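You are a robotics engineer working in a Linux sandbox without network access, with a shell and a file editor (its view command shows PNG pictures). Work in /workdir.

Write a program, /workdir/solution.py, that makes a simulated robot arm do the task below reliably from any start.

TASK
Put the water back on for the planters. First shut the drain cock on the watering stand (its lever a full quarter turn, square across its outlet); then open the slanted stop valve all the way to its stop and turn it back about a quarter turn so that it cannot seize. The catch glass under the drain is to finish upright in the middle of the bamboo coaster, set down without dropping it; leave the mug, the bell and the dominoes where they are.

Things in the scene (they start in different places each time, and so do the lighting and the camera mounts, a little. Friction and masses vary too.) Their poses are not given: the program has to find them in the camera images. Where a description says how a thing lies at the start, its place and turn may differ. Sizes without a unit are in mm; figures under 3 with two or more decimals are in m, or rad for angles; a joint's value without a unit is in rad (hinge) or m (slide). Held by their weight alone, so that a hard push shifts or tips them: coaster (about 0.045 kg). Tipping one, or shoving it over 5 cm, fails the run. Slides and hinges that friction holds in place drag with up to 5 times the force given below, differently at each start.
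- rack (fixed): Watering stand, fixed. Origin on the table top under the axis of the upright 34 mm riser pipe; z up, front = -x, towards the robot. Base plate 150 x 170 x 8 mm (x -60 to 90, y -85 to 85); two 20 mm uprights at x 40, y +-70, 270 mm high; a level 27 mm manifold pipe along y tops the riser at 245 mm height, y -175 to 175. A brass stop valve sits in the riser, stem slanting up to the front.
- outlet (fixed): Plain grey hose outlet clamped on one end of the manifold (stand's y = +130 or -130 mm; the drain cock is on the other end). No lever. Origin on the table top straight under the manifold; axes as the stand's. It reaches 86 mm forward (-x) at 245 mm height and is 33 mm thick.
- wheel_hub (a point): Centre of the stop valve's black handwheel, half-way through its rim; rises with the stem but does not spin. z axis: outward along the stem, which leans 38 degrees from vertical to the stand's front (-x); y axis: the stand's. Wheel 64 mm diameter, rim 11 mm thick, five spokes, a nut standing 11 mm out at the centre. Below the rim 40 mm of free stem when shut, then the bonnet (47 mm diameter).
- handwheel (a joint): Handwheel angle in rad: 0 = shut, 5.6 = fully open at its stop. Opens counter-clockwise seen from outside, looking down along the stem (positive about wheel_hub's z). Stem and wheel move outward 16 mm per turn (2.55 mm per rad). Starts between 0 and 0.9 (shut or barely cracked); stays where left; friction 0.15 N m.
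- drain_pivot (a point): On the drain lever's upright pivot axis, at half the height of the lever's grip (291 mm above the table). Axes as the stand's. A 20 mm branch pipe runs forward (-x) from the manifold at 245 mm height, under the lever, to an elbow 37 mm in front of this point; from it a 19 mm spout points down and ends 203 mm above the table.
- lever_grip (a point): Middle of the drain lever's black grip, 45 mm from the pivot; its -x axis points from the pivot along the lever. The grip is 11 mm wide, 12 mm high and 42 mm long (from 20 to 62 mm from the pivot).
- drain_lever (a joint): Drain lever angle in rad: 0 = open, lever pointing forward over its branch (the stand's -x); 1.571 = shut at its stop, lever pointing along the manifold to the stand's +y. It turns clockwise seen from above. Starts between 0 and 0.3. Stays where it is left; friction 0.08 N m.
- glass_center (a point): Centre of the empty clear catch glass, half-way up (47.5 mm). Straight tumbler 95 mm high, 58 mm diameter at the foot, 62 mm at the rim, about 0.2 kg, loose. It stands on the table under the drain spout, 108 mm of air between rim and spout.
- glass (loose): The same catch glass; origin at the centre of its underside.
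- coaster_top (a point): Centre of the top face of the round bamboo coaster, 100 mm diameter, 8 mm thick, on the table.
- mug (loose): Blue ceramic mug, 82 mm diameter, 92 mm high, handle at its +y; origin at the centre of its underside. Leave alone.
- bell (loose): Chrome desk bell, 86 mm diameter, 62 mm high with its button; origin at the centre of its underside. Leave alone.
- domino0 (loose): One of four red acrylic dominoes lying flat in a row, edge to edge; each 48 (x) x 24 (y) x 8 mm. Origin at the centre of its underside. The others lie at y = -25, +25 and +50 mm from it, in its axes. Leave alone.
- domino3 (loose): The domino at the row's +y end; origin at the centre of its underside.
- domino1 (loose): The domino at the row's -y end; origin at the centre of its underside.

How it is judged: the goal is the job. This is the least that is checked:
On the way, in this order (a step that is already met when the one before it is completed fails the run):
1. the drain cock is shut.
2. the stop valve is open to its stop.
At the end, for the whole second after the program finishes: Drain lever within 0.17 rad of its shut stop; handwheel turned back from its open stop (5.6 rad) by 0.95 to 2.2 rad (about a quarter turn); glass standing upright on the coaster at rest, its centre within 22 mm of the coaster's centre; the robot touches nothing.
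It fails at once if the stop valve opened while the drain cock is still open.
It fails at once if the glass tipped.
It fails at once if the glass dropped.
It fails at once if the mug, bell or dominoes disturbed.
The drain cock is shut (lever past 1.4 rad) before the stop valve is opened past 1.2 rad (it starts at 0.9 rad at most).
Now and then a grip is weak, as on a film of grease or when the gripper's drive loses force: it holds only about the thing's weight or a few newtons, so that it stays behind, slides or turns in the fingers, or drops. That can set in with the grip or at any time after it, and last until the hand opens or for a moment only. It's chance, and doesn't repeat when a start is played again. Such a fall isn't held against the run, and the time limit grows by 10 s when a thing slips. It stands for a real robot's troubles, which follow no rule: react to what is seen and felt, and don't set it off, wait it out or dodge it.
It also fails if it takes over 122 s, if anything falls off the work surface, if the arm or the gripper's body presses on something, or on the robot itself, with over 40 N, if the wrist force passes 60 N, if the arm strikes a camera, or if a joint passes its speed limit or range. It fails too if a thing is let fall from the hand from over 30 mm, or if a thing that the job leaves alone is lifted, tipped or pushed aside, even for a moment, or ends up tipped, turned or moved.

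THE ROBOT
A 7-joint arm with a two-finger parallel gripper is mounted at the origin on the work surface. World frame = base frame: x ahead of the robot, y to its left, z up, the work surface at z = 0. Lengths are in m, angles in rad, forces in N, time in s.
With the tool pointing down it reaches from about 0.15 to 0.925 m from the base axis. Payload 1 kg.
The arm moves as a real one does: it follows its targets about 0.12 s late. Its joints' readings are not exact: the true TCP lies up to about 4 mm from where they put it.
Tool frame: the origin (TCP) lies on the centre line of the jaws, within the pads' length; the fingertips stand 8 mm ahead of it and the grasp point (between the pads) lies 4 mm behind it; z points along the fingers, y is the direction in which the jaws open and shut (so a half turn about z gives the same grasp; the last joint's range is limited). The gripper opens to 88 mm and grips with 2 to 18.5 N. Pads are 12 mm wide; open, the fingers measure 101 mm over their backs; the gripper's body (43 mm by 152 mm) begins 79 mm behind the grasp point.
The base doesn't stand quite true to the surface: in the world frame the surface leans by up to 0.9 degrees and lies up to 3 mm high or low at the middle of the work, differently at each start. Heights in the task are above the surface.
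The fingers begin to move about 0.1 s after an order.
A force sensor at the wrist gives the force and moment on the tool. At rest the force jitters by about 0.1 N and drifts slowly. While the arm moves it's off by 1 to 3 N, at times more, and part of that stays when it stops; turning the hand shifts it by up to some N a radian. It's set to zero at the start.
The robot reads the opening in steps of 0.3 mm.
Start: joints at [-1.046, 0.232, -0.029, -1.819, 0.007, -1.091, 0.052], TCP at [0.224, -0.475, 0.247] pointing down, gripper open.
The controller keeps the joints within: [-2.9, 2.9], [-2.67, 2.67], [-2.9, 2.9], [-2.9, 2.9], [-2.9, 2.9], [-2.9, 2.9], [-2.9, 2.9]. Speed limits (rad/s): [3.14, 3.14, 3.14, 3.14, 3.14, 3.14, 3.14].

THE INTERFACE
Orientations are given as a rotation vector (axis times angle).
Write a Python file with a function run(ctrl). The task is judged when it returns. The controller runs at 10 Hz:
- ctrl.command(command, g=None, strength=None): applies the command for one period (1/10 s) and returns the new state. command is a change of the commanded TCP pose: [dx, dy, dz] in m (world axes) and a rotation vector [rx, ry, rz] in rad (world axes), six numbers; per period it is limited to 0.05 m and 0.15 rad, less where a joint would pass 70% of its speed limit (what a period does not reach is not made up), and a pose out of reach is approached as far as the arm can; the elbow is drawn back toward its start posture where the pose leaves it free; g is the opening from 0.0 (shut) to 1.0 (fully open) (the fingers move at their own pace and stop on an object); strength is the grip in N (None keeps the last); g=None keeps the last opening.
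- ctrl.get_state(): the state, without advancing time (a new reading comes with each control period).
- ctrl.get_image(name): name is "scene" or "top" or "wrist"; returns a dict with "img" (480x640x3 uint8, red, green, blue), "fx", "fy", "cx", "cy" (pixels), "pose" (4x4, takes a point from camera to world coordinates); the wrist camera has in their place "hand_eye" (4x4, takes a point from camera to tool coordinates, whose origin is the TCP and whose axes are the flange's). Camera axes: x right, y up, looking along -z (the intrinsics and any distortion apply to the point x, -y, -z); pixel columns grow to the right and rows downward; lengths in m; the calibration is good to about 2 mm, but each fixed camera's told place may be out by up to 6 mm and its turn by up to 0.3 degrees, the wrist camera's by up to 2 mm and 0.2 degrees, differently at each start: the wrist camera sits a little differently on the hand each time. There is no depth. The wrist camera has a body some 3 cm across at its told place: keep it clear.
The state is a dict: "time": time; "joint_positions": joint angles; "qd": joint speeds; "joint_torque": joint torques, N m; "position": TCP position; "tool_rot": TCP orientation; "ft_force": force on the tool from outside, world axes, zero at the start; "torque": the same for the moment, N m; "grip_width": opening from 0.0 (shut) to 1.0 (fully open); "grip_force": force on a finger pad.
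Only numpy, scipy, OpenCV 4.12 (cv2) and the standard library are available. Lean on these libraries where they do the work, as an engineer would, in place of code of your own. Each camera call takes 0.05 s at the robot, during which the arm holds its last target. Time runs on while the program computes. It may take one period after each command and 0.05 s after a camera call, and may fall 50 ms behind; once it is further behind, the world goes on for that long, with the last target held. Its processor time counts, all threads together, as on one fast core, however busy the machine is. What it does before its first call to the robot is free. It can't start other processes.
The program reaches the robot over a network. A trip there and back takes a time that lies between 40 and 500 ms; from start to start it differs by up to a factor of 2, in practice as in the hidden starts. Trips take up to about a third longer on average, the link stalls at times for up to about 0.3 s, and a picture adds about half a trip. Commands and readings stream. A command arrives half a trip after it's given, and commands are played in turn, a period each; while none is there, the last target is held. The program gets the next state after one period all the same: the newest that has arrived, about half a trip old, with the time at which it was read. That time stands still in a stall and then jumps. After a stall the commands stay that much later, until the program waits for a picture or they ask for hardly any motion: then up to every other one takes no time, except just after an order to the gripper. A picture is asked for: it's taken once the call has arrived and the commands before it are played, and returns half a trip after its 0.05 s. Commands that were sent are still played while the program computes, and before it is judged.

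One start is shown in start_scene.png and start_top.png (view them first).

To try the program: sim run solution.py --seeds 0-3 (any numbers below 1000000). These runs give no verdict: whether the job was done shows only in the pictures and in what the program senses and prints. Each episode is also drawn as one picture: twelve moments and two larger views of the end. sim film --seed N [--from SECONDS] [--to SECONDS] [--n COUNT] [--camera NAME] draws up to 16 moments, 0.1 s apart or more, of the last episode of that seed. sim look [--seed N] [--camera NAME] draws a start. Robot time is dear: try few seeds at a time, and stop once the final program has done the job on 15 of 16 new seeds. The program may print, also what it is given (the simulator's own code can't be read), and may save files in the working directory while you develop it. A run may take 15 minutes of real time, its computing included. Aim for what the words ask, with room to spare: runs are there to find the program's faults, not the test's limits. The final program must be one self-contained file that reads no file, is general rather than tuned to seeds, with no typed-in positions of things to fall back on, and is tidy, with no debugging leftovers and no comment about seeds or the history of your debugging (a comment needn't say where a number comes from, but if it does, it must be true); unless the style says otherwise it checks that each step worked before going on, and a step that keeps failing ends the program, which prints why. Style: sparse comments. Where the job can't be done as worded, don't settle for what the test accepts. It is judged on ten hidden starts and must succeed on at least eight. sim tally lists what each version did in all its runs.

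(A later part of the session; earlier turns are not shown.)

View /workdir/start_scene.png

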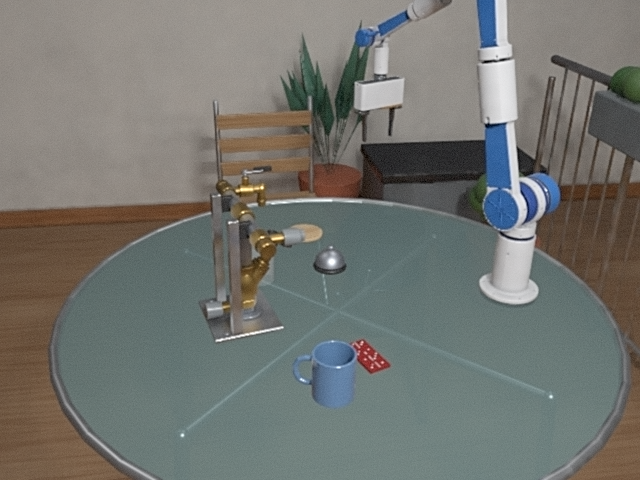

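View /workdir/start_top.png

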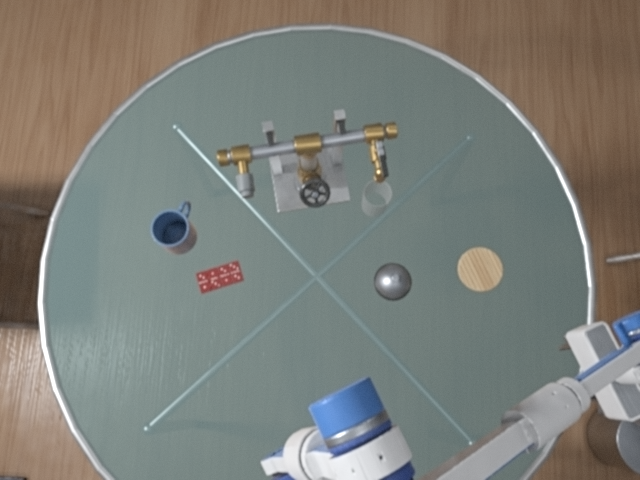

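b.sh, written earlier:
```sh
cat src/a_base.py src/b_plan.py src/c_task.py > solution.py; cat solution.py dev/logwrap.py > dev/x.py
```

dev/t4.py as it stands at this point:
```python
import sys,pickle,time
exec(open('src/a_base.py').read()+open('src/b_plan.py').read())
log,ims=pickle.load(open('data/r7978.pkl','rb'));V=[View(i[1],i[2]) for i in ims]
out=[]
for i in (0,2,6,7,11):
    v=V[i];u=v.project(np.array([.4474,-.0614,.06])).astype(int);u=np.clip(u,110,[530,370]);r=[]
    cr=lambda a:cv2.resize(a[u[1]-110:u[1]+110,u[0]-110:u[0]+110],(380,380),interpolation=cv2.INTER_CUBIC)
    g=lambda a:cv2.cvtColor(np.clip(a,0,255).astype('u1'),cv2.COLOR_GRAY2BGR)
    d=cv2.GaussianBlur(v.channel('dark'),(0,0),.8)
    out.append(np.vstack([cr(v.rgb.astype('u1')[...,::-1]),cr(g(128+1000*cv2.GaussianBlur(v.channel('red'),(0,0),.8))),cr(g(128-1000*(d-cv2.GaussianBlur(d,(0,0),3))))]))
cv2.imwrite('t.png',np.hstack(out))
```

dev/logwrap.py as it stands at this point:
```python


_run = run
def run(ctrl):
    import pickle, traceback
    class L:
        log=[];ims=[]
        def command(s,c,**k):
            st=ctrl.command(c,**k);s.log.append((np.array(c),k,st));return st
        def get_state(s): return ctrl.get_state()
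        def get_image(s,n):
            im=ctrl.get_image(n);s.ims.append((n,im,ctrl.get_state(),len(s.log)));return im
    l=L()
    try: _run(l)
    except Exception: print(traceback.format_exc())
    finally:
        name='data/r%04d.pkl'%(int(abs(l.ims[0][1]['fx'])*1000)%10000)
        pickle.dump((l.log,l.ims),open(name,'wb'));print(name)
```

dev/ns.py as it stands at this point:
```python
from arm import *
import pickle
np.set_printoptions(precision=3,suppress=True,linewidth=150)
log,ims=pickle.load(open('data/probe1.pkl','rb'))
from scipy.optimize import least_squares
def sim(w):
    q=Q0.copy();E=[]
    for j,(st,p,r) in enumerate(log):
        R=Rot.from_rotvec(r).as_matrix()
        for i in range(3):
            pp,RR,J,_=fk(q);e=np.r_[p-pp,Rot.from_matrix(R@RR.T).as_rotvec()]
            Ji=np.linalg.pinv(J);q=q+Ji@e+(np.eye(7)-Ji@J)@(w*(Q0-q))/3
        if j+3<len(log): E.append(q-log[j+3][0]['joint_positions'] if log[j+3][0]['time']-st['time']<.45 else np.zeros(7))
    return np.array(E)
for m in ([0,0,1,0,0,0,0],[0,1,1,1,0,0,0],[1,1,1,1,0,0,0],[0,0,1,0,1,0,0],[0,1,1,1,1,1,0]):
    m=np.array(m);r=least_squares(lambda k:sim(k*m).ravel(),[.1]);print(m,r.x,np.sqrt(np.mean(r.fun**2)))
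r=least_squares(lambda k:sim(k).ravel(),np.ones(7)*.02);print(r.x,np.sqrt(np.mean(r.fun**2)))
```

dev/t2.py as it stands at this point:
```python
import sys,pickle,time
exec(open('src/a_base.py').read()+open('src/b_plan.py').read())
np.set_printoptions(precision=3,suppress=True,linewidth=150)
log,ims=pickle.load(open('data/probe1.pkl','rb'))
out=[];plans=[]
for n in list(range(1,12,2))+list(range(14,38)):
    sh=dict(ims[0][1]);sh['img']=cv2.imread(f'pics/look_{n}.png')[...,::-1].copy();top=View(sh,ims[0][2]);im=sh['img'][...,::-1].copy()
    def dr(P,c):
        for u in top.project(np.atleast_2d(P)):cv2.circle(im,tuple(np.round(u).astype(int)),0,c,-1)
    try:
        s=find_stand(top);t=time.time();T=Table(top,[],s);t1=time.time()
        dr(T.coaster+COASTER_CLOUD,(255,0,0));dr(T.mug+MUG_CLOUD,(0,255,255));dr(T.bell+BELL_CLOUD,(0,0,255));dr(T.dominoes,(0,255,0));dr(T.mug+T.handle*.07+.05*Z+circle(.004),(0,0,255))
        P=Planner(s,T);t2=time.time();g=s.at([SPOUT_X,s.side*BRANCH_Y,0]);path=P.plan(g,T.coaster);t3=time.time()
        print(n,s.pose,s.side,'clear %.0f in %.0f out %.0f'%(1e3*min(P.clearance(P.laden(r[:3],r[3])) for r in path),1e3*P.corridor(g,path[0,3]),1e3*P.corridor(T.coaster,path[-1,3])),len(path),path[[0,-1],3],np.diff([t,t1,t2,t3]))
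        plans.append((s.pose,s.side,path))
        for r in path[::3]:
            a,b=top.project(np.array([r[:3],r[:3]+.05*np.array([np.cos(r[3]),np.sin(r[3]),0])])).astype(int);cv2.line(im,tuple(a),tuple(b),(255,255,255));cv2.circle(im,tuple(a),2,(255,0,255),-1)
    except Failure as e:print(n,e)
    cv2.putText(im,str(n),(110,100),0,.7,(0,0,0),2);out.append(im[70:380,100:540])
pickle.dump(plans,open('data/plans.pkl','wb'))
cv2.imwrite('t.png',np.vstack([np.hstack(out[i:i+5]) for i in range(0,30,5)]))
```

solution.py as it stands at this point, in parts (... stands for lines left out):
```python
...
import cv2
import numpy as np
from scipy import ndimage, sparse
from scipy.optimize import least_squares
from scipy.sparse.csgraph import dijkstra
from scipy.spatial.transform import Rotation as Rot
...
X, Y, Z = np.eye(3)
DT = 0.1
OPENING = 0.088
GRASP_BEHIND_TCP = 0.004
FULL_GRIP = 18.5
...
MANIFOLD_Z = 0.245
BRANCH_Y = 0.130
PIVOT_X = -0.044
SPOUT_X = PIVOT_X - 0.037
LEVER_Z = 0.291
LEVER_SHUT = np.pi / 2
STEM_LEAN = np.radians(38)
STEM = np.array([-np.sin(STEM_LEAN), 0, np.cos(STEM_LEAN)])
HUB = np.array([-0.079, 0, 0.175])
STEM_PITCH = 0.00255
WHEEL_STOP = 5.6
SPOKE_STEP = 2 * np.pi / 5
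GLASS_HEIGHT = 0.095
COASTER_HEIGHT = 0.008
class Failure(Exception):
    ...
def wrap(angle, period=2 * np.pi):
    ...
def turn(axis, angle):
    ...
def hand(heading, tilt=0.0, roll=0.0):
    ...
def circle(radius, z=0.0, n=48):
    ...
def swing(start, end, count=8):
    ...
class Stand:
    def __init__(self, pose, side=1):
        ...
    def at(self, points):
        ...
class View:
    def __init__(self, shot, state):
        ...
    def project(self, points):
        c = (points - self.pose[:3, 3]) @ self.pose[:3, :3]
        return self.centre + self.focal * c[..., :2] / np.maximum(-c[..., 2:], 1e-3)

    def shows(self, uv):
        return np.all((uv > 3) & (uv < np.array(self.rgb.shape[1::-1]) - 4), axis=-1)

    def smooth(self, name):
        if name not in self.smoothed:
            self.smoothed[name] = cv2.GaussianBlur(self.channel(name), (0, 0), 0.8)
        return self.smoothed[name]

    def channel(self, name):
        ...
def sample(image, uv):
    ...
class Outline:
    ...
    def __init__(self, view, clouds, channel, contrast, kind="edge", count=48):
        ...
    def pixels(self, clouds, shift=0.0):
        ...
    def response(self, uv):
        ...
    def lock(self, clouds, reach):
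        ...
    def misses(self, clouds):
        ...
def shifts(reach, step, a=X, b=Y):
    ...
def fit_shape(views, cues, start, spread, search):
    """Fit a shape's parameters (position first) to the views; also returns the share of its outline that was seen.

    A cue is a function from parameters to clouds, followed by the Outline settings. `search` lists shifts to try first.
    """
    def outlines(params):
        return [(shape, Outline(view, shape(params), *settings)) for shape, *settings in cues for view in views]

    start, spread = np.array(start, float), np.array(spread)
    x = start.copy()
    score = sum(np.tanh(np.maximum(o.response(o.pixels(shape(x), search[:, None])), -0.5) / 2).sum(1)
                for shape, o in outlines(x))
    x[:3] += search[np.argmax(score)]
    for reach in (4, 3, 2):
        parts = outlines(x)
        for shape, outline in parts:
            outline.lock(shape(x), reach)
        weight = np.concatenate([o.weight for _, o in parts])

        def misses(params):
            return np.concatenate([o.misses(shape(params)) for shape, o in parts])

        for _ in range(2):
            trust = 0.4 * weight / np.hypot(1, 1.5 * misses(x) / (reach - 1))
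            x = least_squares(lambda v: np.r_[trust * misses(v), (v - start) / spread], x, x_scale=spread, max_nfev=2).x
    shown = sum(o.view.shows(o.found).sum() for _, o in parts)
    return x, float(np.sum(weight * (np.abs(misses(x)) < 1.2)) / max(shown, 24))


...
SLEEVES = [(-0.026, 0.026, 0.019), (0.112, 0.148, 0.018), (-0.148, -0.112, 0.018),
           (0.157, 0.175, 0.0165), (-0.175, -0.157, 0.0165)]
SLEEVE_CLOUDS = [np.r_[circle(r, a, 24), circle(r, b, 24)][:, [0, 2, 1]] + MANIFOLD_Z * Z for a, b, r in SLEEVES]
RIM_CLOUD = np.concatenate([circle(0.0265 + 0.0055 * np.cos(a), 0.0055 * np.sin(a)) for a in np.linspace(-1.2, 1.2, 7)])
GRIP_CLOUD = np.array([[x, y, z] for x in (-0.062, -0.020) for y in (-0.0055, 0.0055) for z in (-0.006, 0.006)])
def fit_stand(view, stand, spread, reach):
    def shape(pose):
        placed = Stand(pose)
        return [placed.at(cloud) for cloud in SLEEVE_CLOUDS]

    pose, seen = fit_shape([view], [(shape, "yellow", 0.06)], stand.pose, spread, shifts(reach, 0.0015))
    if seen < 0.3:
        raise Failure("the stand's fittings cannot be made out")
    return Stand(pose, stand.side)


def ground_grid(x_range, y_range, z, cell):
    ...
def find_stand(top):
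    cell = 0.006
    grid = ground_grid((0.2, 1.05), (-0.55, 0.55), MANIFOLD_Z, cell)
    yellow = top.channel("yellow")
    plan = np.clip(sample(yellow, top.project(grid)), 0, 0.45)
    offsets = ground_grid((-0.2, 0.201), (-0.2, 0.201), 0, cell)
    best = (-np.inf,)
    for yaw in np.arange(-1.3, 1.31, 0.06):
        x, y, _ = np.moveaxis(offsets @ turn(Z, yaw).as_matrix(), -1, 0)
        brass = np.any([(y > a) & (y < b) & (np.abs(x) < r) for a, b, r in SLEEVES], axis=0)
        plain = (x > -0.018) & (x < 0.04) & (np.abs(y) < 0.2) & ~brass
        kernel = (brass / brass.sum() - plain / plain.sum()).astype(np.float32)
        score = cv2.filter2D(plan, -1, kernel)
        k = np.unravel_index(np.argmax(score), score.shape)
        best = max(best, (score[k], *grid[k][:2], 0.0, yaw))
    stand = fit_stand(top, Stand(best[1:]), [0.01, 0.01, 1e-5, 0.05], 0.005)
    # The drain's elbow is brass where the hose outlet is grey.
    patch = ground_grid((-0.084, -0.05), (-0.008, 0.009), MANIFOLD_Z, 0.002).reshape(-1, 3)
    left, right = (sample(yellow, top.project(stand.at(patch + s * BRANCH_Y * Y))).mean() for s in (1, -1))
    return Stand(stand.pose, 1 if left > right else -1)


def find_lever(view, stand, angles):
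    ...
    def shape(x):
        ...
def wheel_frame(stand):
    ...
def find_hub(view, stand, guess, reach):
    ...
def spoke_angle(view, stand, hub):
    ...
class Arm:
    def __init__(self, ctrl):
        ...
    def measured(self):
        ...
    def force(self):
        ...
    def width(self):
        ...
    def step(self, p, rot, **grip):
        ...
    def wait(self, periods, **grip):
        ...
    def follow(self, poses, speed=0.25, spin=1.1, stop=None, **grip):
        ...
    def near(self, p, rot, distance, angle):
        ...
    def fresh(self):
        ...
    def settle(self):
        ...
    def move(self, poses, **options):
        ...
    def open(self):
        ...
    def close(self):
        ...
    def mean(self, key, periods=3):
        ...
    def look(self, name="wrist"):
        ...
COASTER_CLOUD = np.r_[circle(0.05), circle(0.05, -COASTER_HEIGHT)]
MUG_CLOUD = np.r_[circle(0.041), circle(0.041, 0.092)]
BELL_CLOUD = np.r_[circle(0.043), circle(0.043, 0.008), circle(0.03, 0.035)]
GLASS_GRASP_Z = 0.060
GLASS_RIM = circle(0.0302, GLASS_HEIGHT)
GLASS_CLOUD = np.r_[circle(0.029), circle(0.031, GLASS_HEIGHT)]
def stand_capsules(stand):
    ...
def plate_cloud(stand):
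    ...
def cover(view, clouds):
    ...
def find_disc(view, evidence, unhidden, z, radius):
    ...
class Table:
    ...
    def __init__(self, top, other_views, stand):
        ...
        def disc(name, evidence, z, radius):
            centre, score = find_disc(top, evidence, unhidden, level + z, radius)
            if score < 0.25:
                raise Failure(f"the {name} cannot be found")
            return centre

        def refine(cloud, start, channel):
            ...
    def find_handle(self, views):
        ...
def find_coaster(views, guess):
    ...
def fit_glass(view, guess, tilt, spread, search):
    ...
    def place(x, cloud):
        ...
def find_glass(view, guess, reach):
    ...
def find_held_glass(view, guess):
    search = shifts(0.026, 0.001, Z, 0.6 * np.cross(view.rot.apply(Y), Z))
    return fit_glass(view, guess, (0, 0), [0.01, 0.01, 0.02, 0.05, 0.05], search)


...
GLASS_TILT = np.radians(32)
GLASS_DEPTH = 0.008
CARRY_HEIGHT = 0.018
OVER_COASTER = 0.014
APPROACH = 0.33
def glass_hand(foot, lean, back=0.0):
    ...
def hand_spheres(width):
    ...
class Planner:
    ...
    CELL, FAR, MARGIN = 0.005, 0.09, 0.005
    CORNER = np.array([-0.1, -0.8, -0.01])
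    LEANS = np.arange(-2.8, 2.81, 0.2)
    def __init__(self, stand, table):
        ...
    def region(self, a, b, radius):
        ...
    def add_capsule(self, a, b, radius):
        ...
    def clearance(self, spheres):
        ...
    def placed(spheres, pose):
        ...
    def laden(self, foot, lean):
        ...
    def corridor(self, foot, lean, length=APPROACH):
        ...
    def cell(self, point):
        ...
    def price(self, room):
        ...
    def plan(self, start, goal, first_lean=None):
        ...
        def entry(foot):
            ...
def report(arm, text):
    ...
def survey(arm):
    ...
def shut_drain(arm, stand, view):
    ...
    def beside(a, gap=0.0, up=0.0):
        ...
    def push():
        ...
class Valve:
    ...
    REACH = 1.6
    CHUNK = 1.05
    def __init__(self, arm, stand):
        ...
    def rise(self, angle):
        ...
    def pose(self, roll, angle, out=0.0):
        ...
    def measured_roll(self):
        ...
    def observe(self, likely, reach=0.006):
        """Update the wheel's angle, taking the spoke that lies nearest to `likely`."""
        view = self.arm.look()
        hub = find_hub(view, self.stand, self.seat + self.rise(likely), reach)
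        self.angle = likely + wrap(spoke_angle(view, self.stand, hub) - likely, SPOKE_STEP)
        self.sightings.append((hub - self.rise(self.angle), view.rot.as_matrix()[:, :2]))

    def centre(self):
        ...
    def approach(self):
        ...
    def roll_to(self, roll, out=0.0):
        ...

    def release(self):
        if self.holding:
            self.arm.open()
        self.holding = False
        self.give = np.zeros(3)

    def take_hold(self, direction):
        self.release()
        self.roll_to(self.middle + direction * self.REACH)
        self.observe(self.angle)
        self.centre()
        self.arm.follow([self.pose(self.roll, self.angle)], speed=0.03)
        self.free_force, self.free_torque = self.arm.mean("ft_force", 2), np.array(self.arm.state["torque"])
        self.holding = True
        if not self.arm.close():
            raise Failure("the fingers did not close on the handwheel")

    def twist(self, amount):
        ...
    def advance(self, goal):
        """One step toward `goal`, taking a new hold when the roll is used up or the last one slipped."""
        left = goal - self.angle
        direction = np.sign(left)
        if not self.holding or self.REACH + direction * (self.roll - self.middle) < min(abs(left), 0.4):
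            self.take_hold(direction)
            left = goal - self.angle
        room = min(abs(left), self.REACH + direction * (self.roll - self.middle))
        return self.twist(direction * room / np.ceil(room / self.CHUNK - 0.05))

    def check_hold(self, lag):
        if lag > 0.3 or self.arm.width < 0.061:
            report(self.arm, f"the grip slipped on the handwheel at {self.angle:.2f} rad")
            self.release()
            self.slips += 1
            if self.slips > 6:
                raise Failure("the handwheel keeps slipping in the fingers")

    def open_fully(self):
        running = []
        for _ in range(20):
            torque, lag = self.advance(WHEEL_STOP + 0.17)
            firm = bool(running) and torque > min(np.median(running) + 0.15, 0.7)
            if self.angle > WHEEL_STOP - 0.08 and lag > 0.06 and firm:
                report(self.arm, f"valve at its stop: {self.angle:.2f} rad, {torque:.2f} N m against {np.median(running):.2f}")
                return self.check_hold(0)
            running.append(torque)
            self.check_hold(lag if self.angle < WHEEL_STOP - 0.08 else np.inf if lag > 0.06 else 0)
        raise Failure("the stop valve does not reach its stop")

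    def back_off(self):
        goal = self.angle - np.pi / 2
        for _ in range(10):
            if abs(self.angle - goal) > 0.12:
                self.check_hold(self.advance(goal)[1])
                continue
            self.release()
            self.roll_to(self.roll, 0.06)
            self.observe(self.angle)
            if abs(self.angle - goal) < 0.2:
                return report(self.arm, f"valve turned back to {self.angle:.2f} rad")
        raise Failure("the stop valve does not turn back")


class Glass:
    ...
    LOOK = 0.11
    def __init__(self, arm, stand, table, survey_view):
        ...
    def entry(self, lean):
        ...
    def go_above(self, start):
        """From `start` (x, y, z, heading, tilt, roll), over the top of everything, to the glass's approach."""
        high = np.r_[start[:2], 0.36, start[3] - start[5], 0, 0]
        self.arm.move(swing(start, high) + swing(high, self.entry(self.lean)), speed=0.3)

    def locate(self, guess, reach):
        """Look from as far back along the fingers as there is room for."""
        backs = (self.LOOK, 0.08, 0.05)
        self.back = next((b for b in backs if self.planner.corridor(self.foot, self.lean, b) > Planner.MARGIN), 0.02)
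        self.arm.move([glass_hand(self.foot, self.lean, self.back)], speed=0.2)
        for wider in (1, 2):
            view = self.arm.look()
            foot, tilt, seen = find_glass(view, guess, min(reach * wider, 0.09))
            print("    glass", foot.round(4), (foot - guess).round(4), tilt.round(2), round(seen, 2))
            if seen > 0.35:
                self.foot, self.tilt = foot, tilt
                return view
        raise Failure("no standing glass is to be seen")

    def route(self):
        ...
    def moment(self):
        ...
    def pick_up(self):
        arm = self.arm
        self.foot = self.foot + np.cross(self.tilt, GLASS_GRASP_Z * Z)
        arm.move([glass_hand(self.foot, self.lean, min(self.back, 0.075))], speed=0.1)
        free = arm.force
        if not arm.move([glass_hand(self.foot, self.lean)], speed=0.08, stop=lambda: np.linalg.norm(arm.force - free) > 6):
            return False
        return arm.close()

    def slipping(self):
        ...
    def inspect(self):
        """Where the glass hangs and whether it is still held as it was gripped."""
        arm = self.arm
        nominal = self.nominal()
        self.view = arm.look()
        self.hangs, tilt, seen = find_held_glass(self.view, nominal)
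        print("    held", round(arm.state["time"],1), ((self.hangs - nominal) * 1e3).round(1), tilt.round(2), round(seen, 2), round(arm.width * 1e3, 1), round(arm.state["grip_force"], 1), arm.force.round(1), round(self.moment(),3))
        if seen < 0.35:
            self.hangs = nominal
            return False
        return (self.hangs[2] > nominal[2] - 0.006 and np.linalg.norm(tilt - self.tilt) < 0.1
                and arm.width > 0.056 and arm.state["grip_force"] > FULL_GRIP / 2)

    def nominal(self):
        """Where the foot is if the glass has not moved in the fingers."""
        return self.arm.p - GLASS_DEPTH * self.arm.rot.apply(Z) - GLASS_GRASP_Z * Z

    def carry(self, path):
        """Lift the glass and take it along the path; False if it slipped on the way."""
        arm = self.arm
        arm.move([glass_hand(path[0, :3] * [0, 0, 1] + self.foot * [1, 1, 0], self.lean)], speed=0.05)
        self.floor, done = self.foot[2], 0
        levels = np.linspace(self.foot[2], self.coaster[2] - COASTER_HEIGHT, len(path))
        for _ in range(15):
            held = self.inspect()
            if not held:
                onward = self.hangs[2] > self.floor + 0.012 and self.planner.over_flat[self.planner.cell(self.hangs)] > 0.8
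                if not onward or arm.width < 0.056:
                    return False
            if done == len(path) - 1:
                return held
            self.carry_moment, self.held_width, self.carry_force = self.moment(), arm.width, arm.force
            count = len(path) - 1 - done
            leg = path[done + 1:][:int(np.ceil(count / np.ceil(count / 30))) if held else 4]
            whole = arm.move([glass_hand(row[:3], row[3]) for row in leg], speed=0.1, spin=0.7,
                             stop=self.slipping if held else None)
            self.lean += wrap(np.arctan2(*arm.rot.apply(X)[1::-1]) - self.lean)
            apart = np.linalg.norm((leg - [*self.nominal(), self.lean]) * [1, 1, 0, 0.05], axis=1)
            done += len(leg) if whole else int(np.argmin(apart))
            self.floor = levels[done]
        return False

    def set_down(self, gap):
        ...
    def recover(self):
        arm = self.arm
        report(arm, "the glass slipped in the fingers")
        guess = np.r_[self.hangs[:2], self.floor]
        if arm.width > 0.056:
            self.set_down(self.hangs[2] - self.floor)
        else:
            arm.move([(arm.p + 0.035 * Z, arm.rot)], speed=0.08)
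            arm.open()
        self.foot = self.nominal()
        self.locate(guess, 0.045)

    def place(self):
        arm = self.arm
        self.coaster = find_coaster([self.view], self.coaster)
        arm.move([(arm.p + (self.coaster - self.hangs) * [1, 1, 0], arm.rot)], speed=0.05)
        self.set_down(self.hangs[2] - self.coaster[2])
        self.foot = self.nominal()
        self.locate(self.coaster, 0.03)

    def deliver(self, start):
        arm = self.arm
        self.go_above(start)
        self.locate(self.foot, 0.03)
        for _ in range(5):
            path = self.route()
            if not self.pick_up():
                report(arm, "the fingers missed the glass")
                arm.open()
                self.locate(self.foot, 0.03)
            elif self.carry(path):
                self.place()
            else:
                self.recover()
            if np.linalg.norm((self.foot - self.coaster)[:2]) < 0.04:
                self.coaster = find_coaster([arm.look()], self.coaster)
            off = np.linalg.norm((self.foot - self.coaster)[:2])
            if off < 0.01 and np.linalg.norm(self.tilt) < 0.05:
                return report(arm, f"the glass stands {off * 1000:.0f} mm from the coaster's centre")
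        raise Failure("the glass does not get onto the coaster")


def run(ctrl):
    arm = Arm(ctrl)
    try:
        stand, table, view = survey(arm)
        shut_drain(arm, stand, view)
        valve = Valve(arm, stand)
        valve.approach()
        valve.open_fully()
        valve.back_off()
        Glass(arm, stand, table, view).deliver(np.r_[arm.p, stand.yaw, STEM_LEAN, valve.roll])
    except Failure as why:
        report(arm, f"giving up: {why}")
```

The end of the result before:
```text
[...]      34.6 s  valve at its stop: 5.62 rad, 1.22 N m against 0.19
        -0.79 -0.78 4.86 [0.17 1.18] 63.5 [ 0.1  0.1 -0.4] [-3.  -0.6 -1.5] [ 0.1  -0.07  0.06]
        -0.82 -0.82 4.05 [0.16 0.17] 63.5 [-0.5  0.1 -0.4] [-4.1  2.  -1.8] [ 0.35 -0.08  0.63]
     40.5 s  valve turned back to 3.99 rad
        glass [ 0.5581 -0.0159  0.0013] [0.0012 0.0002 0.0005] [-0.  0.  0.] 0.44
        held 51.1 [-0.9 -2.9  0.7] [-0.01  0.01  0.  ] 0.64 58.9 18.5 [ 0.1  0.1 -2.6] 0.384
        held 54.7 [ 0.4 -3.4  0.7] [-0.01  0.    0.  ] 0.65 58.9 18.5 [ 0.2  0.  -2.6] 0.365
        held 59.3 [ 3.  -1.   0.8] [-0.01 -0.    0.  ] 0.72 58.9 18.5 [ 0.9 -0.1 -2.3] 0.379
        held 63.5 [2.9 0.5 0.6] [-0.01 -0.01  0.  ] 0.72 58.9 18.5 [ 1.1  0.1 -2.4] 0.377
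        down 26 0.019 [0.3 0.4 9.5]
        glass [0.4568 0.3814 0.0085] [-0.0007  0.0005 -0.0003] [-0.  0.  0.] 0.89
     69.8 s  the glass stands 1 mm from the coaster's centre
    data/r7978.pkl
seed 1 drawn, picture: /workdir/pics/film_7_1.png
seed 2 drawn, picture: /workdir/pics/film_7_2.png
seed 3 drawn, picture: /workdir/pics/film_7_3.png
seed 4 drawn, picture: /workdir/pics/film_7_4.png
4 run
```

```bash
cd /workdir; sed -i "s|name='data/r%04d.pkl'%(int(abs(l.ims\[0\]\[1\]\['fx'\])\*1000)%10000)|name='data/r%05d.pkl'%(int(l.ims[0][1]['img'].sum())%100000)|" dev/logwrap.py; grep -n "name=" dev/logwrap.py; python3 - <<'E'
import pickle,numpy as np,cv2
exec(open('solution.py').read())
log,ims=pickle.load(open('data/r7978.pkl','rb'));print(len(ims),[round(i[2]['time'],1) for i in ims])
v=View(ims[15][1],ims[15][2]);f,t,s=find_glass(v,np.array([.557,-.016,.001]),.03);print(f,s)
a=cv2.resize(v.rgb.astype('u1')[...,::-1][120:380,200:480],None,fx=3,fy=3,interpolation=cv2.INTER_CUBIC);b=a.copy()
for c in (GLASS_CLOUD,GLASS_RIM):
    for u in Outline(v,[f+c],'red',1).pixels([f+c]):cv2.circle(b,tuple(np.round((u-[200,120])*3+1).astype(int)),1,(0,0,255),-1)
cv2.imwrite('t.png',np.hstack([a,b]))
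I=[cv2.imread(f'pics/film_7_{i}.png')[675:] for i in (1,2,3,4)]
cv2.imwrite('s.png',np.vstack([np.hstack(I[:2]),np.hstack(I[2:])]))
E
```

View /workdir/t.png

View /workdir/s.png

```text
17:        name='data/r%05d.pkl'%(int(l.ims[0][1]['img'].sum())%100000)
22 [0.2, 0.6, 4.0, 11.9, 15.2, 18.2, 21.4, 23.4, 25.5, 29.5, 32.6, 34.6, 36.3, 38.3, 40.5, 45.8, 51.1, 54.7, 59.3, 63.5, 69.4, 69.8]
[ 0.55806007 -0.01613627  0.00139536] 0.44381182534354074
```

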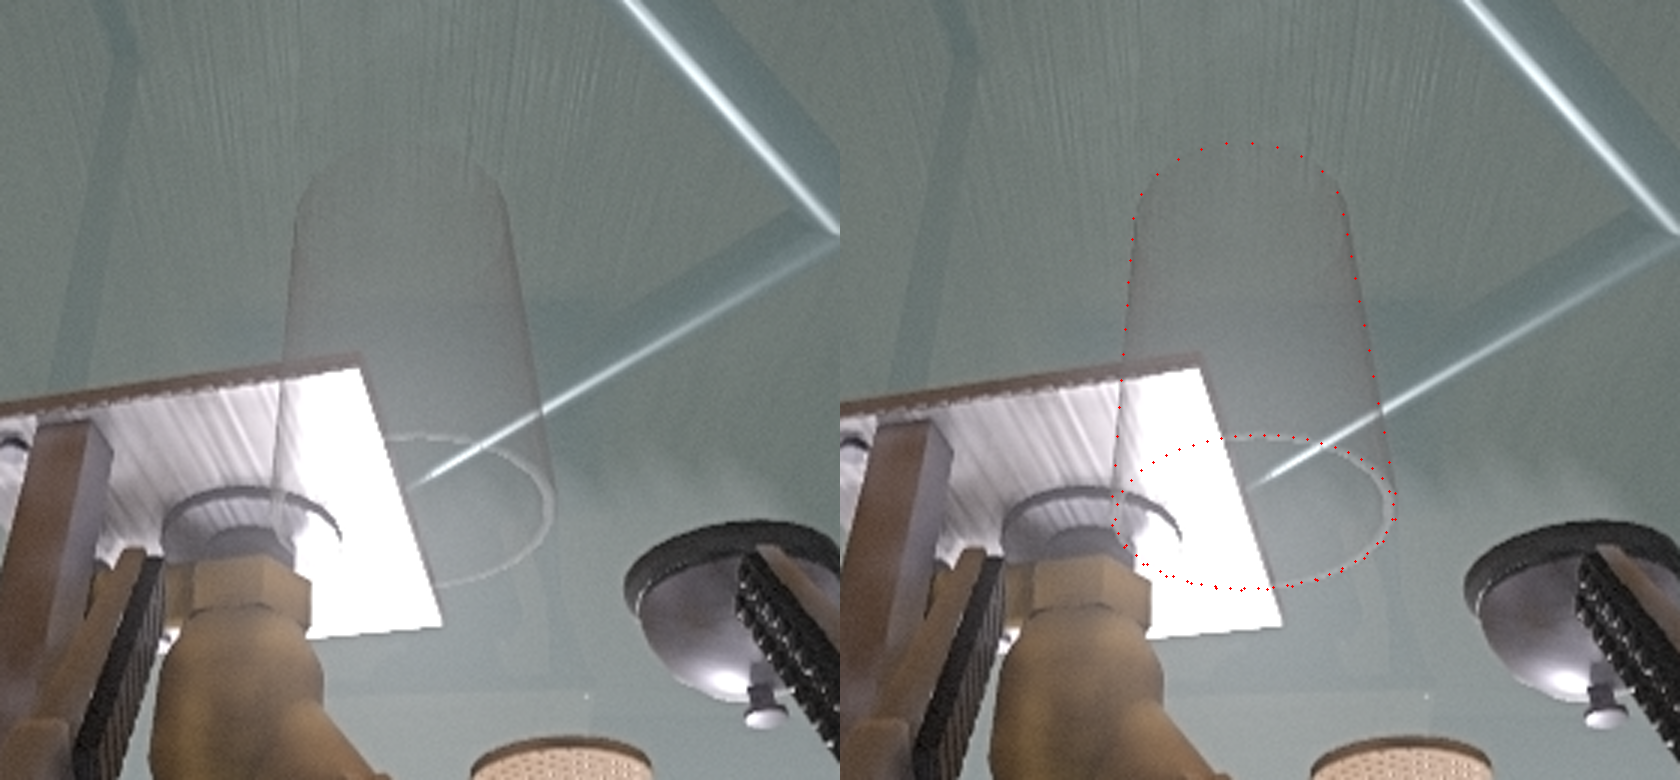

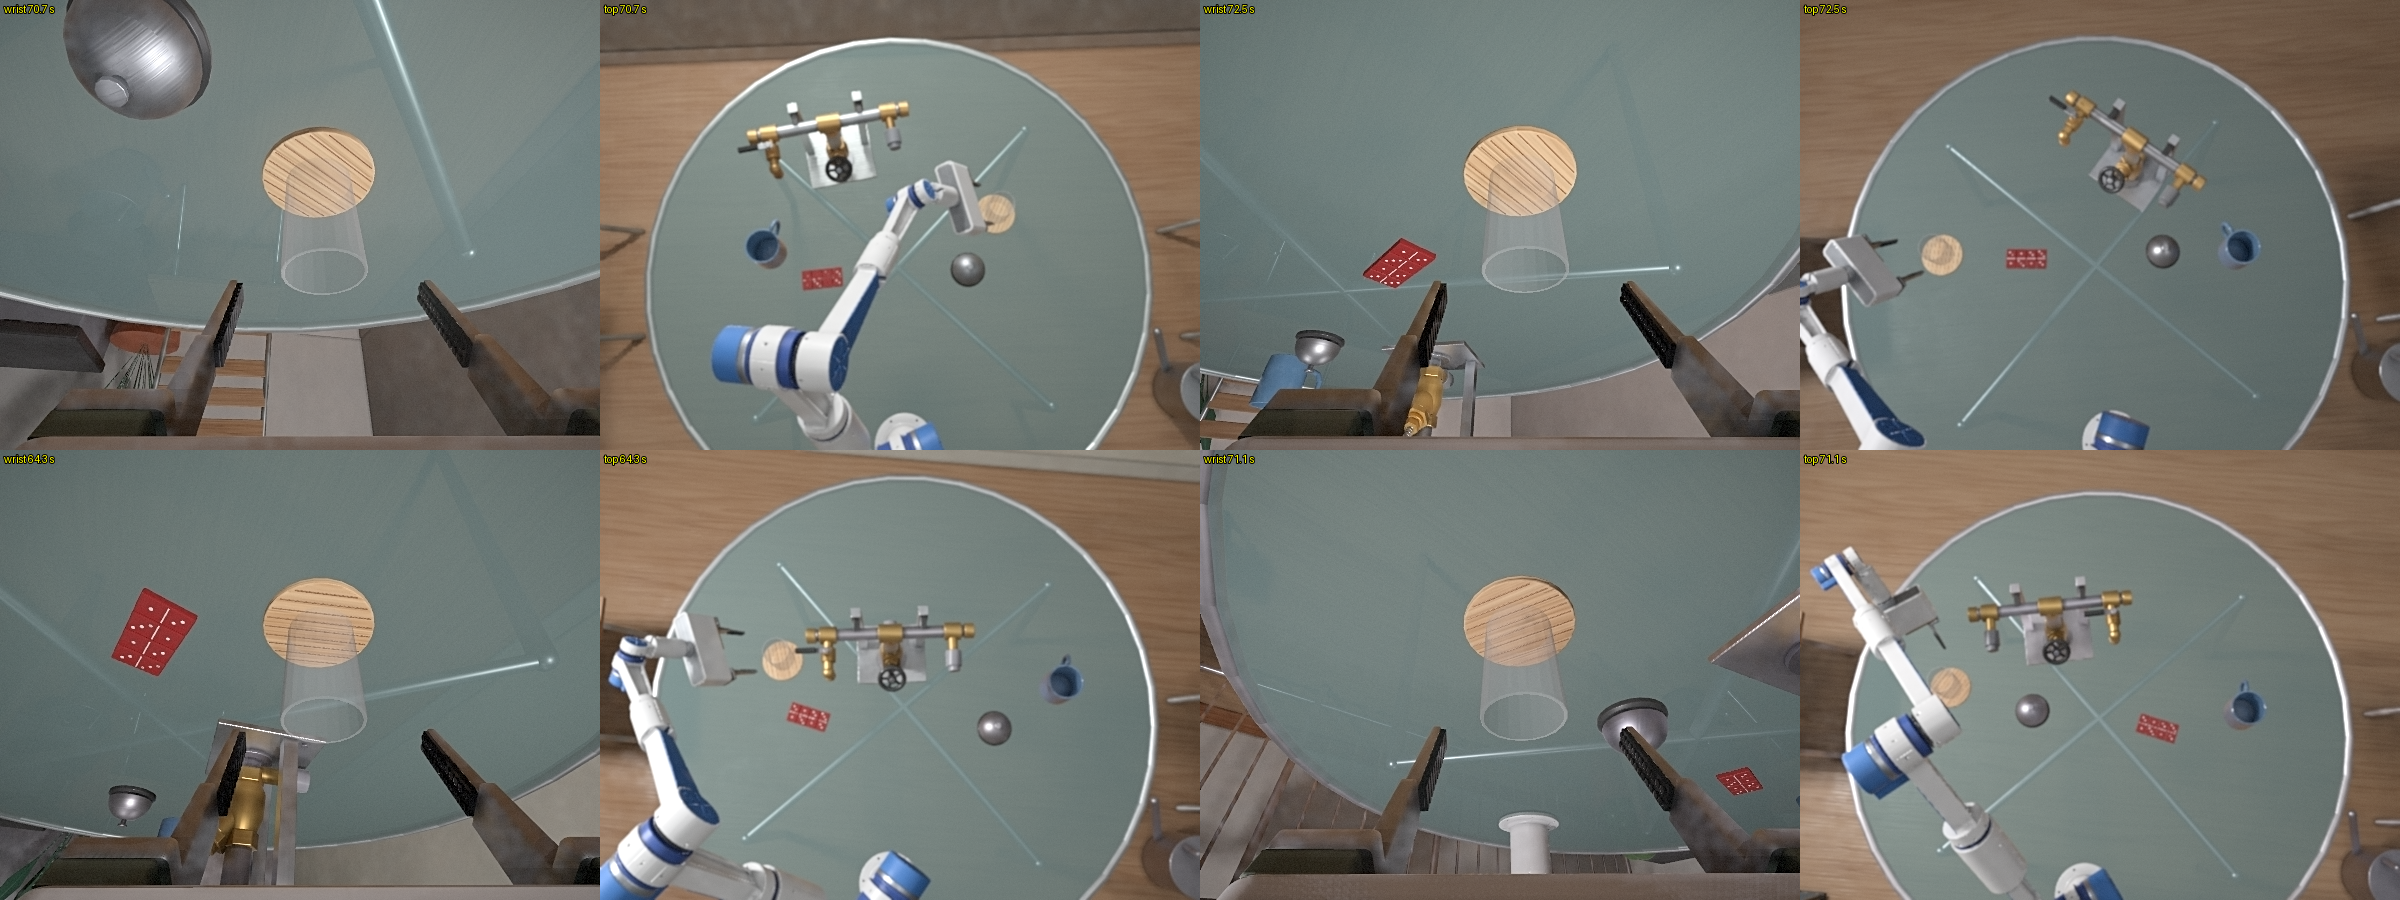

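```bash
cd /workdir; python3 - <<'E'
s=open('src/a_base.py').read()
s=s.replace('''    shown = sum(o.view.shows(o.found).sum() for _, o in parts)
    return x, float(np.sum(weight * (np.abs(misses(x)) < 1.2)) / max(shown, 24))''','''    shown = sum(np.sum(o.view.shows(o.found) & ~o.view.glare(o.found)) for _, o in parts)
    return x, float(np.sum(weight * (np.abs(misses(x)) < 1.2)) / max(shown, len(weight) / 2))''')
s=s.replace('''    def smooth(self''','''    def glare(self, uv):
        return sample(self.rgb, uv).min(-1) > 245

    def smooth(self''')
open('src/a_base.py','w').write(s)
s=open('src/c_task.py').read()
s=s.replace("room / np.ceil(room / self.CHUNK - 0.05))","room / max(np.ceil(room / self.CHUNK - 0.05), 1))")
a=s.index("    def open_fully");b=s.index("    def back_off")
s=s[:a]+'''    def open_fully(self):
        """Turn until the spokes show the stop's angle and the wheel is felt to resist there."""
        peaks = []
        for _ in range(20):
            torque, lag = self.advance(max(WHEEL_STOP + 0.17, self.angle + 0.12))
            drag = np.median(peaks) if peaks else np.inf
            there = self.angle > WHEEL_STOP - 0.12
            if there and (torque > drag + 0.4 or (lag > 0.06 and torque > min(drag + 0.15, 0.7))):
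                report(self.arm, f"valve at its stop: {self.angle:.2f} rad, {torque:.2f} N m against {drag:.2f}")
                return self.check_hold(False)
            if lag < 0.1:
                peaks.append(torque)
            self.check_hold(lag > (0.06 if there else 0.3))
        raise Failure("the stop valve does not reach its stop")

'''+s[b:]
s=s.replace('''    def check_hold(self, lag):
        if lag > 0.3 or''','''    def check_hold(self, lagged):
        if lagged or''').replace("self.check_hold(self.advance(goal)[1])","self.check_hold(self.advance(goal)[1] > 0.3)")
s=s.replace('''            if seen > 0.35:
                self.foot''','''            if seen > (0.25 if np.linalg.norm(foot - guess) < 0.012 else 0.35):
                self.foot''')
s=s.replace('''        return arm.close()
''','''        self.empty_moment = self.moment()
        return arm.close()
''')
a=s.index("        if seen < 0.35:\n            self.hangs");b=s.index("    def nominal")
s=s[:a]+'''        if seen < 0.35:
            self.hangs, tilt = nominal, self.tilt
        self.aloft = arm.width > 0.056 and self.moment() > self.empty_moment + 0.07
        return (self.aloft and self.hangs[2] > nominal[2] - 0.006 and np.linalg.norm(tilt - self.tilt) < 0.1
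                and arm.state["grip_force"] > FULL_GRIP / 2)

'''+s[b:]
s=s.replace('''            if not held:
                onward = self.hangs[2] > self.floor + 0.012 and self.planner.over_flat[self.planner.cell(self.hangs)] > 0.8
                if not onward or arm.width < 0.056:
                    return False
''','''            # A glass that is slipping but still well up is not put down on the dominoes or the stand's plate.
            if not held and not (self.aloft and self.hangs[2] > self.floor + 0.012
                                 and self.planner.over_flat[self.planner.cell(self.hangs)] > 0.8):
                return False
''')
open('src/c_task.py','w').write(s)
E
cat > dev/inject.py <<'E'


_run0 = run
def run(ctrl):
    class I:
        n=0;closes=0;g=1.;k=0;on=False;done=set();cur=None
        def get_state(s): return ctrl.get_state()
        def get_image(s,n): return ctrl.get_image(n)
        def command(s,c,g=None,strength=None):
            st=ctrl.get_state();z=st['position'][2]
            if g is not None:
                if abs(g-.04/.088)<1e-6: s.k=0;s.on=True;s.closes+=1
                if g==1.: s.on=False;s.cur=None
            if s.on and np.abs(c).max()>1e-3: s.k+=1
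            what='glass' if z<.12 else 'wheel'
            for j,(w,at,kind) in enumerate(FAULTS):
                if j not in s.done and s.on and s.cur is None and w==what and s.k>=at:
                    s.done.add(j);s.cur=kind;s.n=0;s.k=-999;print('INJECT',w,kind,round(st['time'],1),st['position'].round(3));break
            if s.cur=='weak': strength=2.
            if s.cur in('blip','drop'):
                s.n+=1;g=(.064 if s.cur=='blip' else .07)/.088 if s.n<=(2 if s.cur=='blip' else 7) else .04/.088
            return ctrl.command(c,g=g,strength=strength)
    _run0(I())
E
sh dev/b.sh; mk(){ (cat solution.py; echo "FAULTS=$2"; cat dev/inject.py dev/logwrap.py) > dev/$1.py; }
mk ia "[('wheel',16,'weak'),('glass',15,'blip')]"; mk ib "[('glass',0,'weak'),('glass',18,'drop')]"
sim run dev/ia.py --seeds 5; sim run dev/ib.py --seeds 8
```

```text
seed 5: ran (94.29 s, 1.32 s of it while the program computed)
  peaks (forces smoothed over 0.04 s; joint_speed as a share of its limit): {'wrist_N': 17.95, 'joint_speed': 0.57}
  printed:
      4.5 s  stand at [ 0.608 -0.067 -0.001], yaw -0.01; coaster at [0.596 0.324 0.011]
     12.8 s  drain lever at 1.54 rad, drag 4.0 N, stop felt: True
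        1.07 1.07 1.79 [0.17 0.19] 63.5 [0. 0. 0.] [-1.  -0.5 -1.4] [ 0.29 -0.06  0.53]
    INJECT wheel weak 24.2 [ 0.53  -0.068  0.174]
        1.07 1.07 1.77 [0.08 0.12] 63.8 [ 0.1  0.  -0.3] [ 0.6  0.  -0.7] [ 0.08 -0.04 -0.32]
     26.4 s  the grip slipped on the handwheel at 1.77 rad
        1.07 1.07 2.87 [0.18 0.2 ] 63.5 [0. 0. 0.] [-0.6 -0.2 -1.5] [ 0.34 -0.07  0.48]
        1.07 1.07 3.94 [0.17 0.21] 63.5 [-0.4  0.   0.1] [-3.9 -0.2  3.1] [ 0.21 -0.06 -0.45]
        1.07 1.07 5.01 [0.16 0.18] 63.5 [-0.3 -0.1  0.1] [-4.1  0.   4.9] [ 0.21 -0.07 -1.51]
        0.81 0.81 5.62 [0.17 1.24] 63.5 [0. 0. 0.] [-0.8  0.3 -0.3] [ 0.47 -0.1   0.59]
     45.7 s  valve at its stop: 5.62 rad, 1.24 N m against 0.20
        -0.81 -0.8 4.79 [0.2  1.24] 63.5 [ 0.3 -0.5 -0.1] [ 2.2 -4.3 -0.9] [ 0.61 -0.12  1.26]
        -0.79 -0.79 4.05 [0.18 0.21] 63.5 [0. 0. 0.] [-0.6  0.5  0.2] [ 0.52 -0.1  -1.05]
     58.3 s  valve turned back to 4.03 rad
        glass [ 0.5223  0.0645 -0.0014] [-0.0015 -0.0003 -0.0003] [0. 0. 0.] 0.83
        held 70.4 [ 3.6 -5.1 -1.6] [ 0.01 -0.    0.  ] 0.55 59.9 18.4 [-0.2 -0.5 -1.8] 0.342
    INJECT glass blip 71.2 [0.523 0.088 0.071]
        held 73.0 [  6.3  -7.3 -20.3] [0.02 0.   0.  ] 0.85 59.5 18.4 [-0.2 -0.3  0.1] 0.203
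     73.0 s  the glass slipped in the fingers
        down 5 -0.0003 [-2.2  0.  10.8]
        glass [0.5397 0.1705 0.0006] [ 0.0033 -0.0024  0.0003] [ 0. -0.  0.] 0.79
        held 82.6 [ 3.8 -5.  -2.7] [0.01 0.   0.  ] 0.59 59.5 18.4 [-0.  -0.4 -1.8] 0.328
        held 85.9 [ 5.2 -8.1 -3.4] [-0.  0.  0.] 0.7 59.5 18.4 [-0.  -0.5 -1.9] 0.344
        down 23 0.0129 [-1.7  0.6 10.3]
        glass [0.593  0.3281 0.0085] [-0.0003  0.0059  0.0001] [ 0. -0.  0.] 0.88
     92.8 s  the glass stands 6 mm from the coaster's centre
    data/r93382.pkl
seed 5 drawn, picture: /workdir/pics/film_8_5.png
1 run
seed 8: ran (110.47 s, 2.28 s of it while the program computed)
  peaks (forces smoothed over 0.04 s; joint_speed as a share of its limit): {'wrist_N': 25.15, 'joint_speed': 0.54}
  printed:
      4.5 s  stand at [0.633 0.025 0.   ], yaw 0.07; coaster at [0.468 0.356 0.011]
     13.2 s  drain lever at 1.59 rad, drag 3.0 N, stop felt: True
        1.07 1.07 1.69 [0.21 0.24] 63.5 [-0.6  0.   0.3] [-3.3 -0.1  1.9] [-0.26 -0.03  0.66]
        1.07 1.07 2.78 [0.19 0.21] 63.5 [-0.1 -0.  -0.3] [ 1.4 -0.5 -0.7] [-0.46 -0.02 -0.22]
        1.07 1.07 3.84 [0.21 0.24] 63.5 [-0.3 -0.  -0.1] [-3.3  0.2  1.9] [-0.57 -0.02 -1.18]
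        0.97 0.97 4.81 [0.18 0.19] 63.5 [0. 0. 0.] [ 0.4 -1.1 -0.3] [-0.01 -0.06  0.51]
        0.96 0.96 5.63 [0.2 1.2] 63.5 [0.3 0.  0. ] [-0.4  1.9  4.1] [-0.28 -0.05 -0.19]
     39.0 s  valve at its stop: 5.63 rad, 1.20 N m against 0.22
        -0.79 -0.78 4.86 [0.16 1.31] 63.5 [0.4 0.3 0.1] [1.7 2.5 1.8] [ 0.13 -0.07  0.2 ]
        -0.8 -0.81 4.03 [0.15 0.18] 63.5 [0.4 0.4 0.3] [-0.6  2.7  2.9] [ 0.38 -0.09  0.76]
     45.5 s  valve turned back to 4.03 rad
        glass [ 5.601e-01 -1.139e-01  1.000e-04] [ 0.0036 -0.0004 -0.    ] [-0.  0.  0.] 0.67
    INJECT glass weak 55.2 [ 0.562 -0.11   0.053]
        held 57.5 [-0.4 -1.5  1.1] [-0.    0.01  0.  ] 0.71 60.5 2.0 [-0.3  0.3 -2.5] 0.329
     57.5 s  the glass slipped in the fingers
        down 28 0.0191 [-0.6  0.5  5.6]
        glass [ 5.615e-01 -1.141e-01  4.000e-04] [0.0018 0.0013 0.0003] [-0.  0.  0.] 0.66
        held 69.5 [ -0.8  -1.5 -17.6] [-0.    0.01  0.  ] 0.71 59.5 5.7 [-0.3  0.7 -1.1] 0.217
     69.5 s  the glass slipped in the fingers
        down 10 0.0004 [ 0.2 -0.6  1. ]
        glass [ 5.622e-01 -1.137e-01  5.000e-04] [0.0015 0.0018 0.0001] [-0.  0.  0.] 0.64
        held 79.6 [-1.1 -2.3  0.3] [-0.    0.01  0.  ] 0.74 58.9 18.5 [-0.4  0.6 -2.3] 0.332
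    INJECT glass drop 80.8 [ 0.514 -0.098  0.073]
        held 82.5 [ -1.5  -3.3 -18.8] [-0.    0.01  0.  ] 0.78 61.2 18.5 [-0.5  0.6 -0.8] 0.202
     82.5 s  the glass slipped in the fingers
        down 5 -0.0001 [-1.8 -0.1 16.4]
        glass [ 0.4454 -0.0432  0.0006] [ 0.0053  0.0013 -0.0004] [-0.  0.  0.] 0.86
        held 92.5 [-0.2 -1.2  0.3] [0.   0.01 0.  ] 0.68 60.5 18.5 [-0.4  0.5 -2.4] 0.328
        held 96.9 [ 0.3 -2.2  0.5] [-0.01  0.    0.  ] 0.75 60.5 18.5 [-0.3 -0.  -2.1] 0.333
        held 101.9 [ 0.5 -3.2  0.2] [-0.01  0.01  0.  ] 0.74 60.5 18.5 [-0.3  0.1 -2.3] 0.34
        down 25 0.0161 [-0.9 -1.2 10.5]
        glass [0.4665 0.3615 0.008 ] [ 0.0023  0.006  -0.0012] [-0.  0.  0.] 0.8
    109.0 s  the glass stands 6 mm from the coaster's centre
    data/r83044.pkl
seed 8 drawn, picture: /workdir/pics/film_9_8.png
1 run
```

```bash
cd /workdir; python3 - <<'E'
s=open('src/b_plan.py').read()
s=s.replace('''    return fit_glass(view, guess, (0, 0), [0.01, 0.01, 0.02, 0.05, 0.05], search)
''','''    foot, tilt, seen = fit_glass(view, guess, (0, 0), [0.01, 0.01, 0.02, 0.05, 0.05], search)
    # One view tells distance poorly, so a small error along the line of sight is put down to the fit.
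    ray = foot + GLASS_HEIGHT / 2 * Z - view.pose[:3, 3]
    ray /= np.linalg.norm(ray[:2])
    return foot - ray * np.clip((foot - guess)[:2] @ ray[:2], -0.01, 0.01), tilt, seen
''')
open('src/b_plan.py','w').write(s)
s=open('src/c_task.py').read()
s=s.replace('''    def take_hold(self, direction):
        self.release()
        self.roll_to(self.middle + direction * self.REACH)''','''    def take_hold(self, left):
        self.release()
        self.roll_to(self.middle + np.clip(left - 0.2 * np.sign(left), -self.REACH, self.REACH))''').replace("self.take_hold(direction)","self.take_hold(left)")
s=s.replace('''        high = np.r_[start[:2], 0.36, start[3] - start[5], 0, 0]
        self.arm.move(swing(start, high) + swing(high, self.entry(self.lean)), speed=0.3)''','''        x, y, _, heading, _, roll = start
        up = swing(start, [x, y, 0.36, heading, 0, roll])
        self.arm.move(up + swing([x, y, 0.36, heading - roll, 0, 0], self.entry(self.lean)), speed=0.3)''')
s=s.replace('''            view = self.arm.look()
            foot, tilt, seen = find_glass(view,''','''            self.view = self.arm.look()
            foot, tilt, seen = find_glass(self.view,''').replace('''                self.foot, self.tilt = foot, tilt
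                return view''','''                self.foot, self.tilt = foot, tilt
                return''').replace("find_coaster([arm.look()], self.coaster)","find_coaster([self.view], self.coaster)")
s=s.replace('''        self.empty_moment = self.moment()
''','''        self.empty_moment, self.gripped_tilt = self.moment(), self.tilt @ arm.rot.apply(Y)
''')
s=s.replace('''        if seen < 0.35:
            self.hangs, tilt = nominal, self.tilt
''','''        swung = tilt @ arm.rot.apply(Y) - self.gripped_tilt
        if seen < 0.35:
            self.hangs, swung = nominal, 0.0
''').replace("np.linalg.norm(tilt - self.tilt) < 0.1","abs(swung) < 0.12")
s=s.replace("speed=0.1, spin=0.7,","speed=0.075, spin=0.7,")
s=s.replace('''        if arm.width > 0.056:
            self.set_down(self.hangs[2] - self.floor)
        else:
            arm.move([(arm.p + 0.035 * Z, arm.rot)], speed=0.08)
            arm.open()
''','''        if self.aloft:
            self.set_down(self.hangs[2] - self.floor)
        else:
            if arm.width < 0.05:
                arm.move([(arm.p + 0.035 * Z, arm.rot)], speed=0.08)
            arm.open()
''')
s=s.replace('''        self.foot = self.foot + np.cross(self.tilt, GLASS_GRASP_Z * Z)
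''','''        self.foot = self.foot + np.cross(self.tilt, GLASS_GRASP_Z * Z)
''')
open('src/c_task.py','w').write(s)
E
sh dev/b.sh
cat > dev/glassonly.py <<'E'

def run(ctrl):
    arm = Arm(ctrl)
    try:
        stand, table, view = survey(arm)
        arm.open()
        Glass(arm, stand, table, view).deliver(np.r_[arm.p, stand.yaw, 0.3, 0])
    except Failure as why:
        report(arm, f"giving up: {why}")
E
mk(){ (cat solution.py dev/glassonly.py; echo "FAULTS=$2"; cat dev/inject.py dev/logwrap.py) > dev/$1.py; }
mk ia "[('glass',24,'drop')]"; sim run dev/ia.py --seeds 3
cat > dev/t6.py <<'E'
import pickle
src=open('solution.py').read().replace("            if score < 0.25:","            SC.setdefault(name,[]).append(round(float(score),2))\n            if score < 0.25:").replace("    if seen < 0.3:\n        raise Failure(\"the stand","    SC.setdefault('stand',[]).append(round(seen,2))\n    if seen < 0.3:\n        raise Failure(\"the stand").replace("    return Stand(stand.pose, 1 if","    SC.setdefault('side',[]).append(round(float(left-right),2))\n    return Stand(stand.pose, 1 if")
SC={};exec(src)
log,ims=pickle.load(open('data/probe1.pkl','rb'))
for n in list(range(1,12,2))+list(range(14,38)):
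    sh=dict(ims[0][1]);sh['img']=cv2.imread(f'pics/look_{n}.png')[...,::-1].copy();top=View(sh,ims[0][2]);Table(top,[],find_stand(top))
for k,v in SC.items():print(k,v)
E
python3 dev/t6.py
```

```text
seed 3: ran (36.94 s, 1.14 s of it while the program computed)
  peaks (forces smoothed over 0.04 s; joint_speed as a share of its limit): {'wrist_N': 11.17, 'joint_speed': 0.27}
  printed:
      4.1 s  stand at [0.526 0.045 0.   ], yaw 0.11; coaster at [0.503 0.318 0.01 ]
        glass [ 0.435   0.164  -0.0018] [ 0.0006 -0.0009 -0.0019] [ 0. -0.  0.] 0.8
        held 15.8 [1.2 0.7 1.3] [ 0.01 -0.02  0.  ] 0.9 60.2 18.4 [-0.4 -0.3 -2.9] 0.395
    INJECT glass drop 17.5 [0.469 0.243 0.074]
        held 18.9 [ 2.3 -4.6 -8.4] [ 0.01 -0.01  0.  ] 0.84 57.9 17.5 [-0.5 -0.2 -0.7] 0.27
     18.9 s  the glass slipped in the fingers
        down 4 0.0134 [-1.3 -0.2  9.4]
        glass [0.51   0.2726 0.0057] [ 0.0085 -0.0124  0.0046] [ 0. -0.  0.] 0.81
        held 27.7 [1.1 0.7 1.1] [ 0.01 -0.02  0.  ] 0.88 60.9 18.5 [-0.4 -0.6 -2.8] 0.403
        held 29.5 [1.  0.6 0.6] [ 0.01 -0.01  0.  ] 0.82 60.9 18.5 [-0.4 -0.4 -2.7] 0.393
        down 27 0.017 [-2.   0.8 11.5]
        glass [0.5024 0.3179 0.0076] [-0.001   0.0011 -0.0003] [ 0. -0.  0.] 0.76
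     35.5 s  the glass stands 1 mm from the coaster's centre
    data/r90555.pkl
seed 3 drawn, picture: /workdir/pics/film_10_3.png
1 run
stand [0.76, 0.8, 0.78, 0.77, 0.83, 0.86, 0.78, 0.83, 0.76, 0.8, 0.75, 0.84, 0.79, 0.81, 0.72, 0.74, 0.79, 0.8, 0.78, 0.82, 0.75, 0.84, 0.84, 0.87, 0.76, 0.78, 0.81, 0.83, 0.88, 0.82]
side [0.29, 0.3, 0.31, -0.17, 0.18, 0.22, -0.17, -0.26, -0.09, -0.21, -0.14, -0.17, 0.3, 0.18, -0.25, -0.14, -0.2, 0.34, -0.23, 0.31, 0.27, 0.31, 0.29, -0.15, 0.28, -0.2, -0.13, 0.32, -0.14, -0.1]
coaster [1.0, 1.0, 1.0, 1.0, 1.0, 1.0, 1.0, 1.0, 1.0, 1.0, 1.0, 1.0, 1.0, 1.0, 1.0, 1.0, 1.0, 1.0, 1.0, 1.0, 1.0, 1.0, 1.0, 1.0, 0.99, 1.0, 1.0, 1.0, 1.0, 1.0]
mug [0.92, 0.83, 0.86, 0.81, 0.92, 0.77, 0.95, 0.87, 0.94, 0.85, 0.94, 0.97, 0.8, 0.95, 0.69, 0.9, 0.91, 0.96, 0.85, 0.94, 0.76, 0.91, 0.94, 0.97, 0.87, 0.86, 0.95, 0.95, 0.65, 0.89]
bell [0.77, 0.76, 0.8, 0.82, 0.85, 0.73, 0.77, 0.65, 0.75, 0.75, 0.73, 0.74, 0.69, 0.8, 0.76, 0.77, 0.78, 0.84, 0.8, 0.73, 0.83, 0.76, 0.8, 0.72, 0.78, 0.74, 0.74, 0.71, 0.74, 0.73]
```

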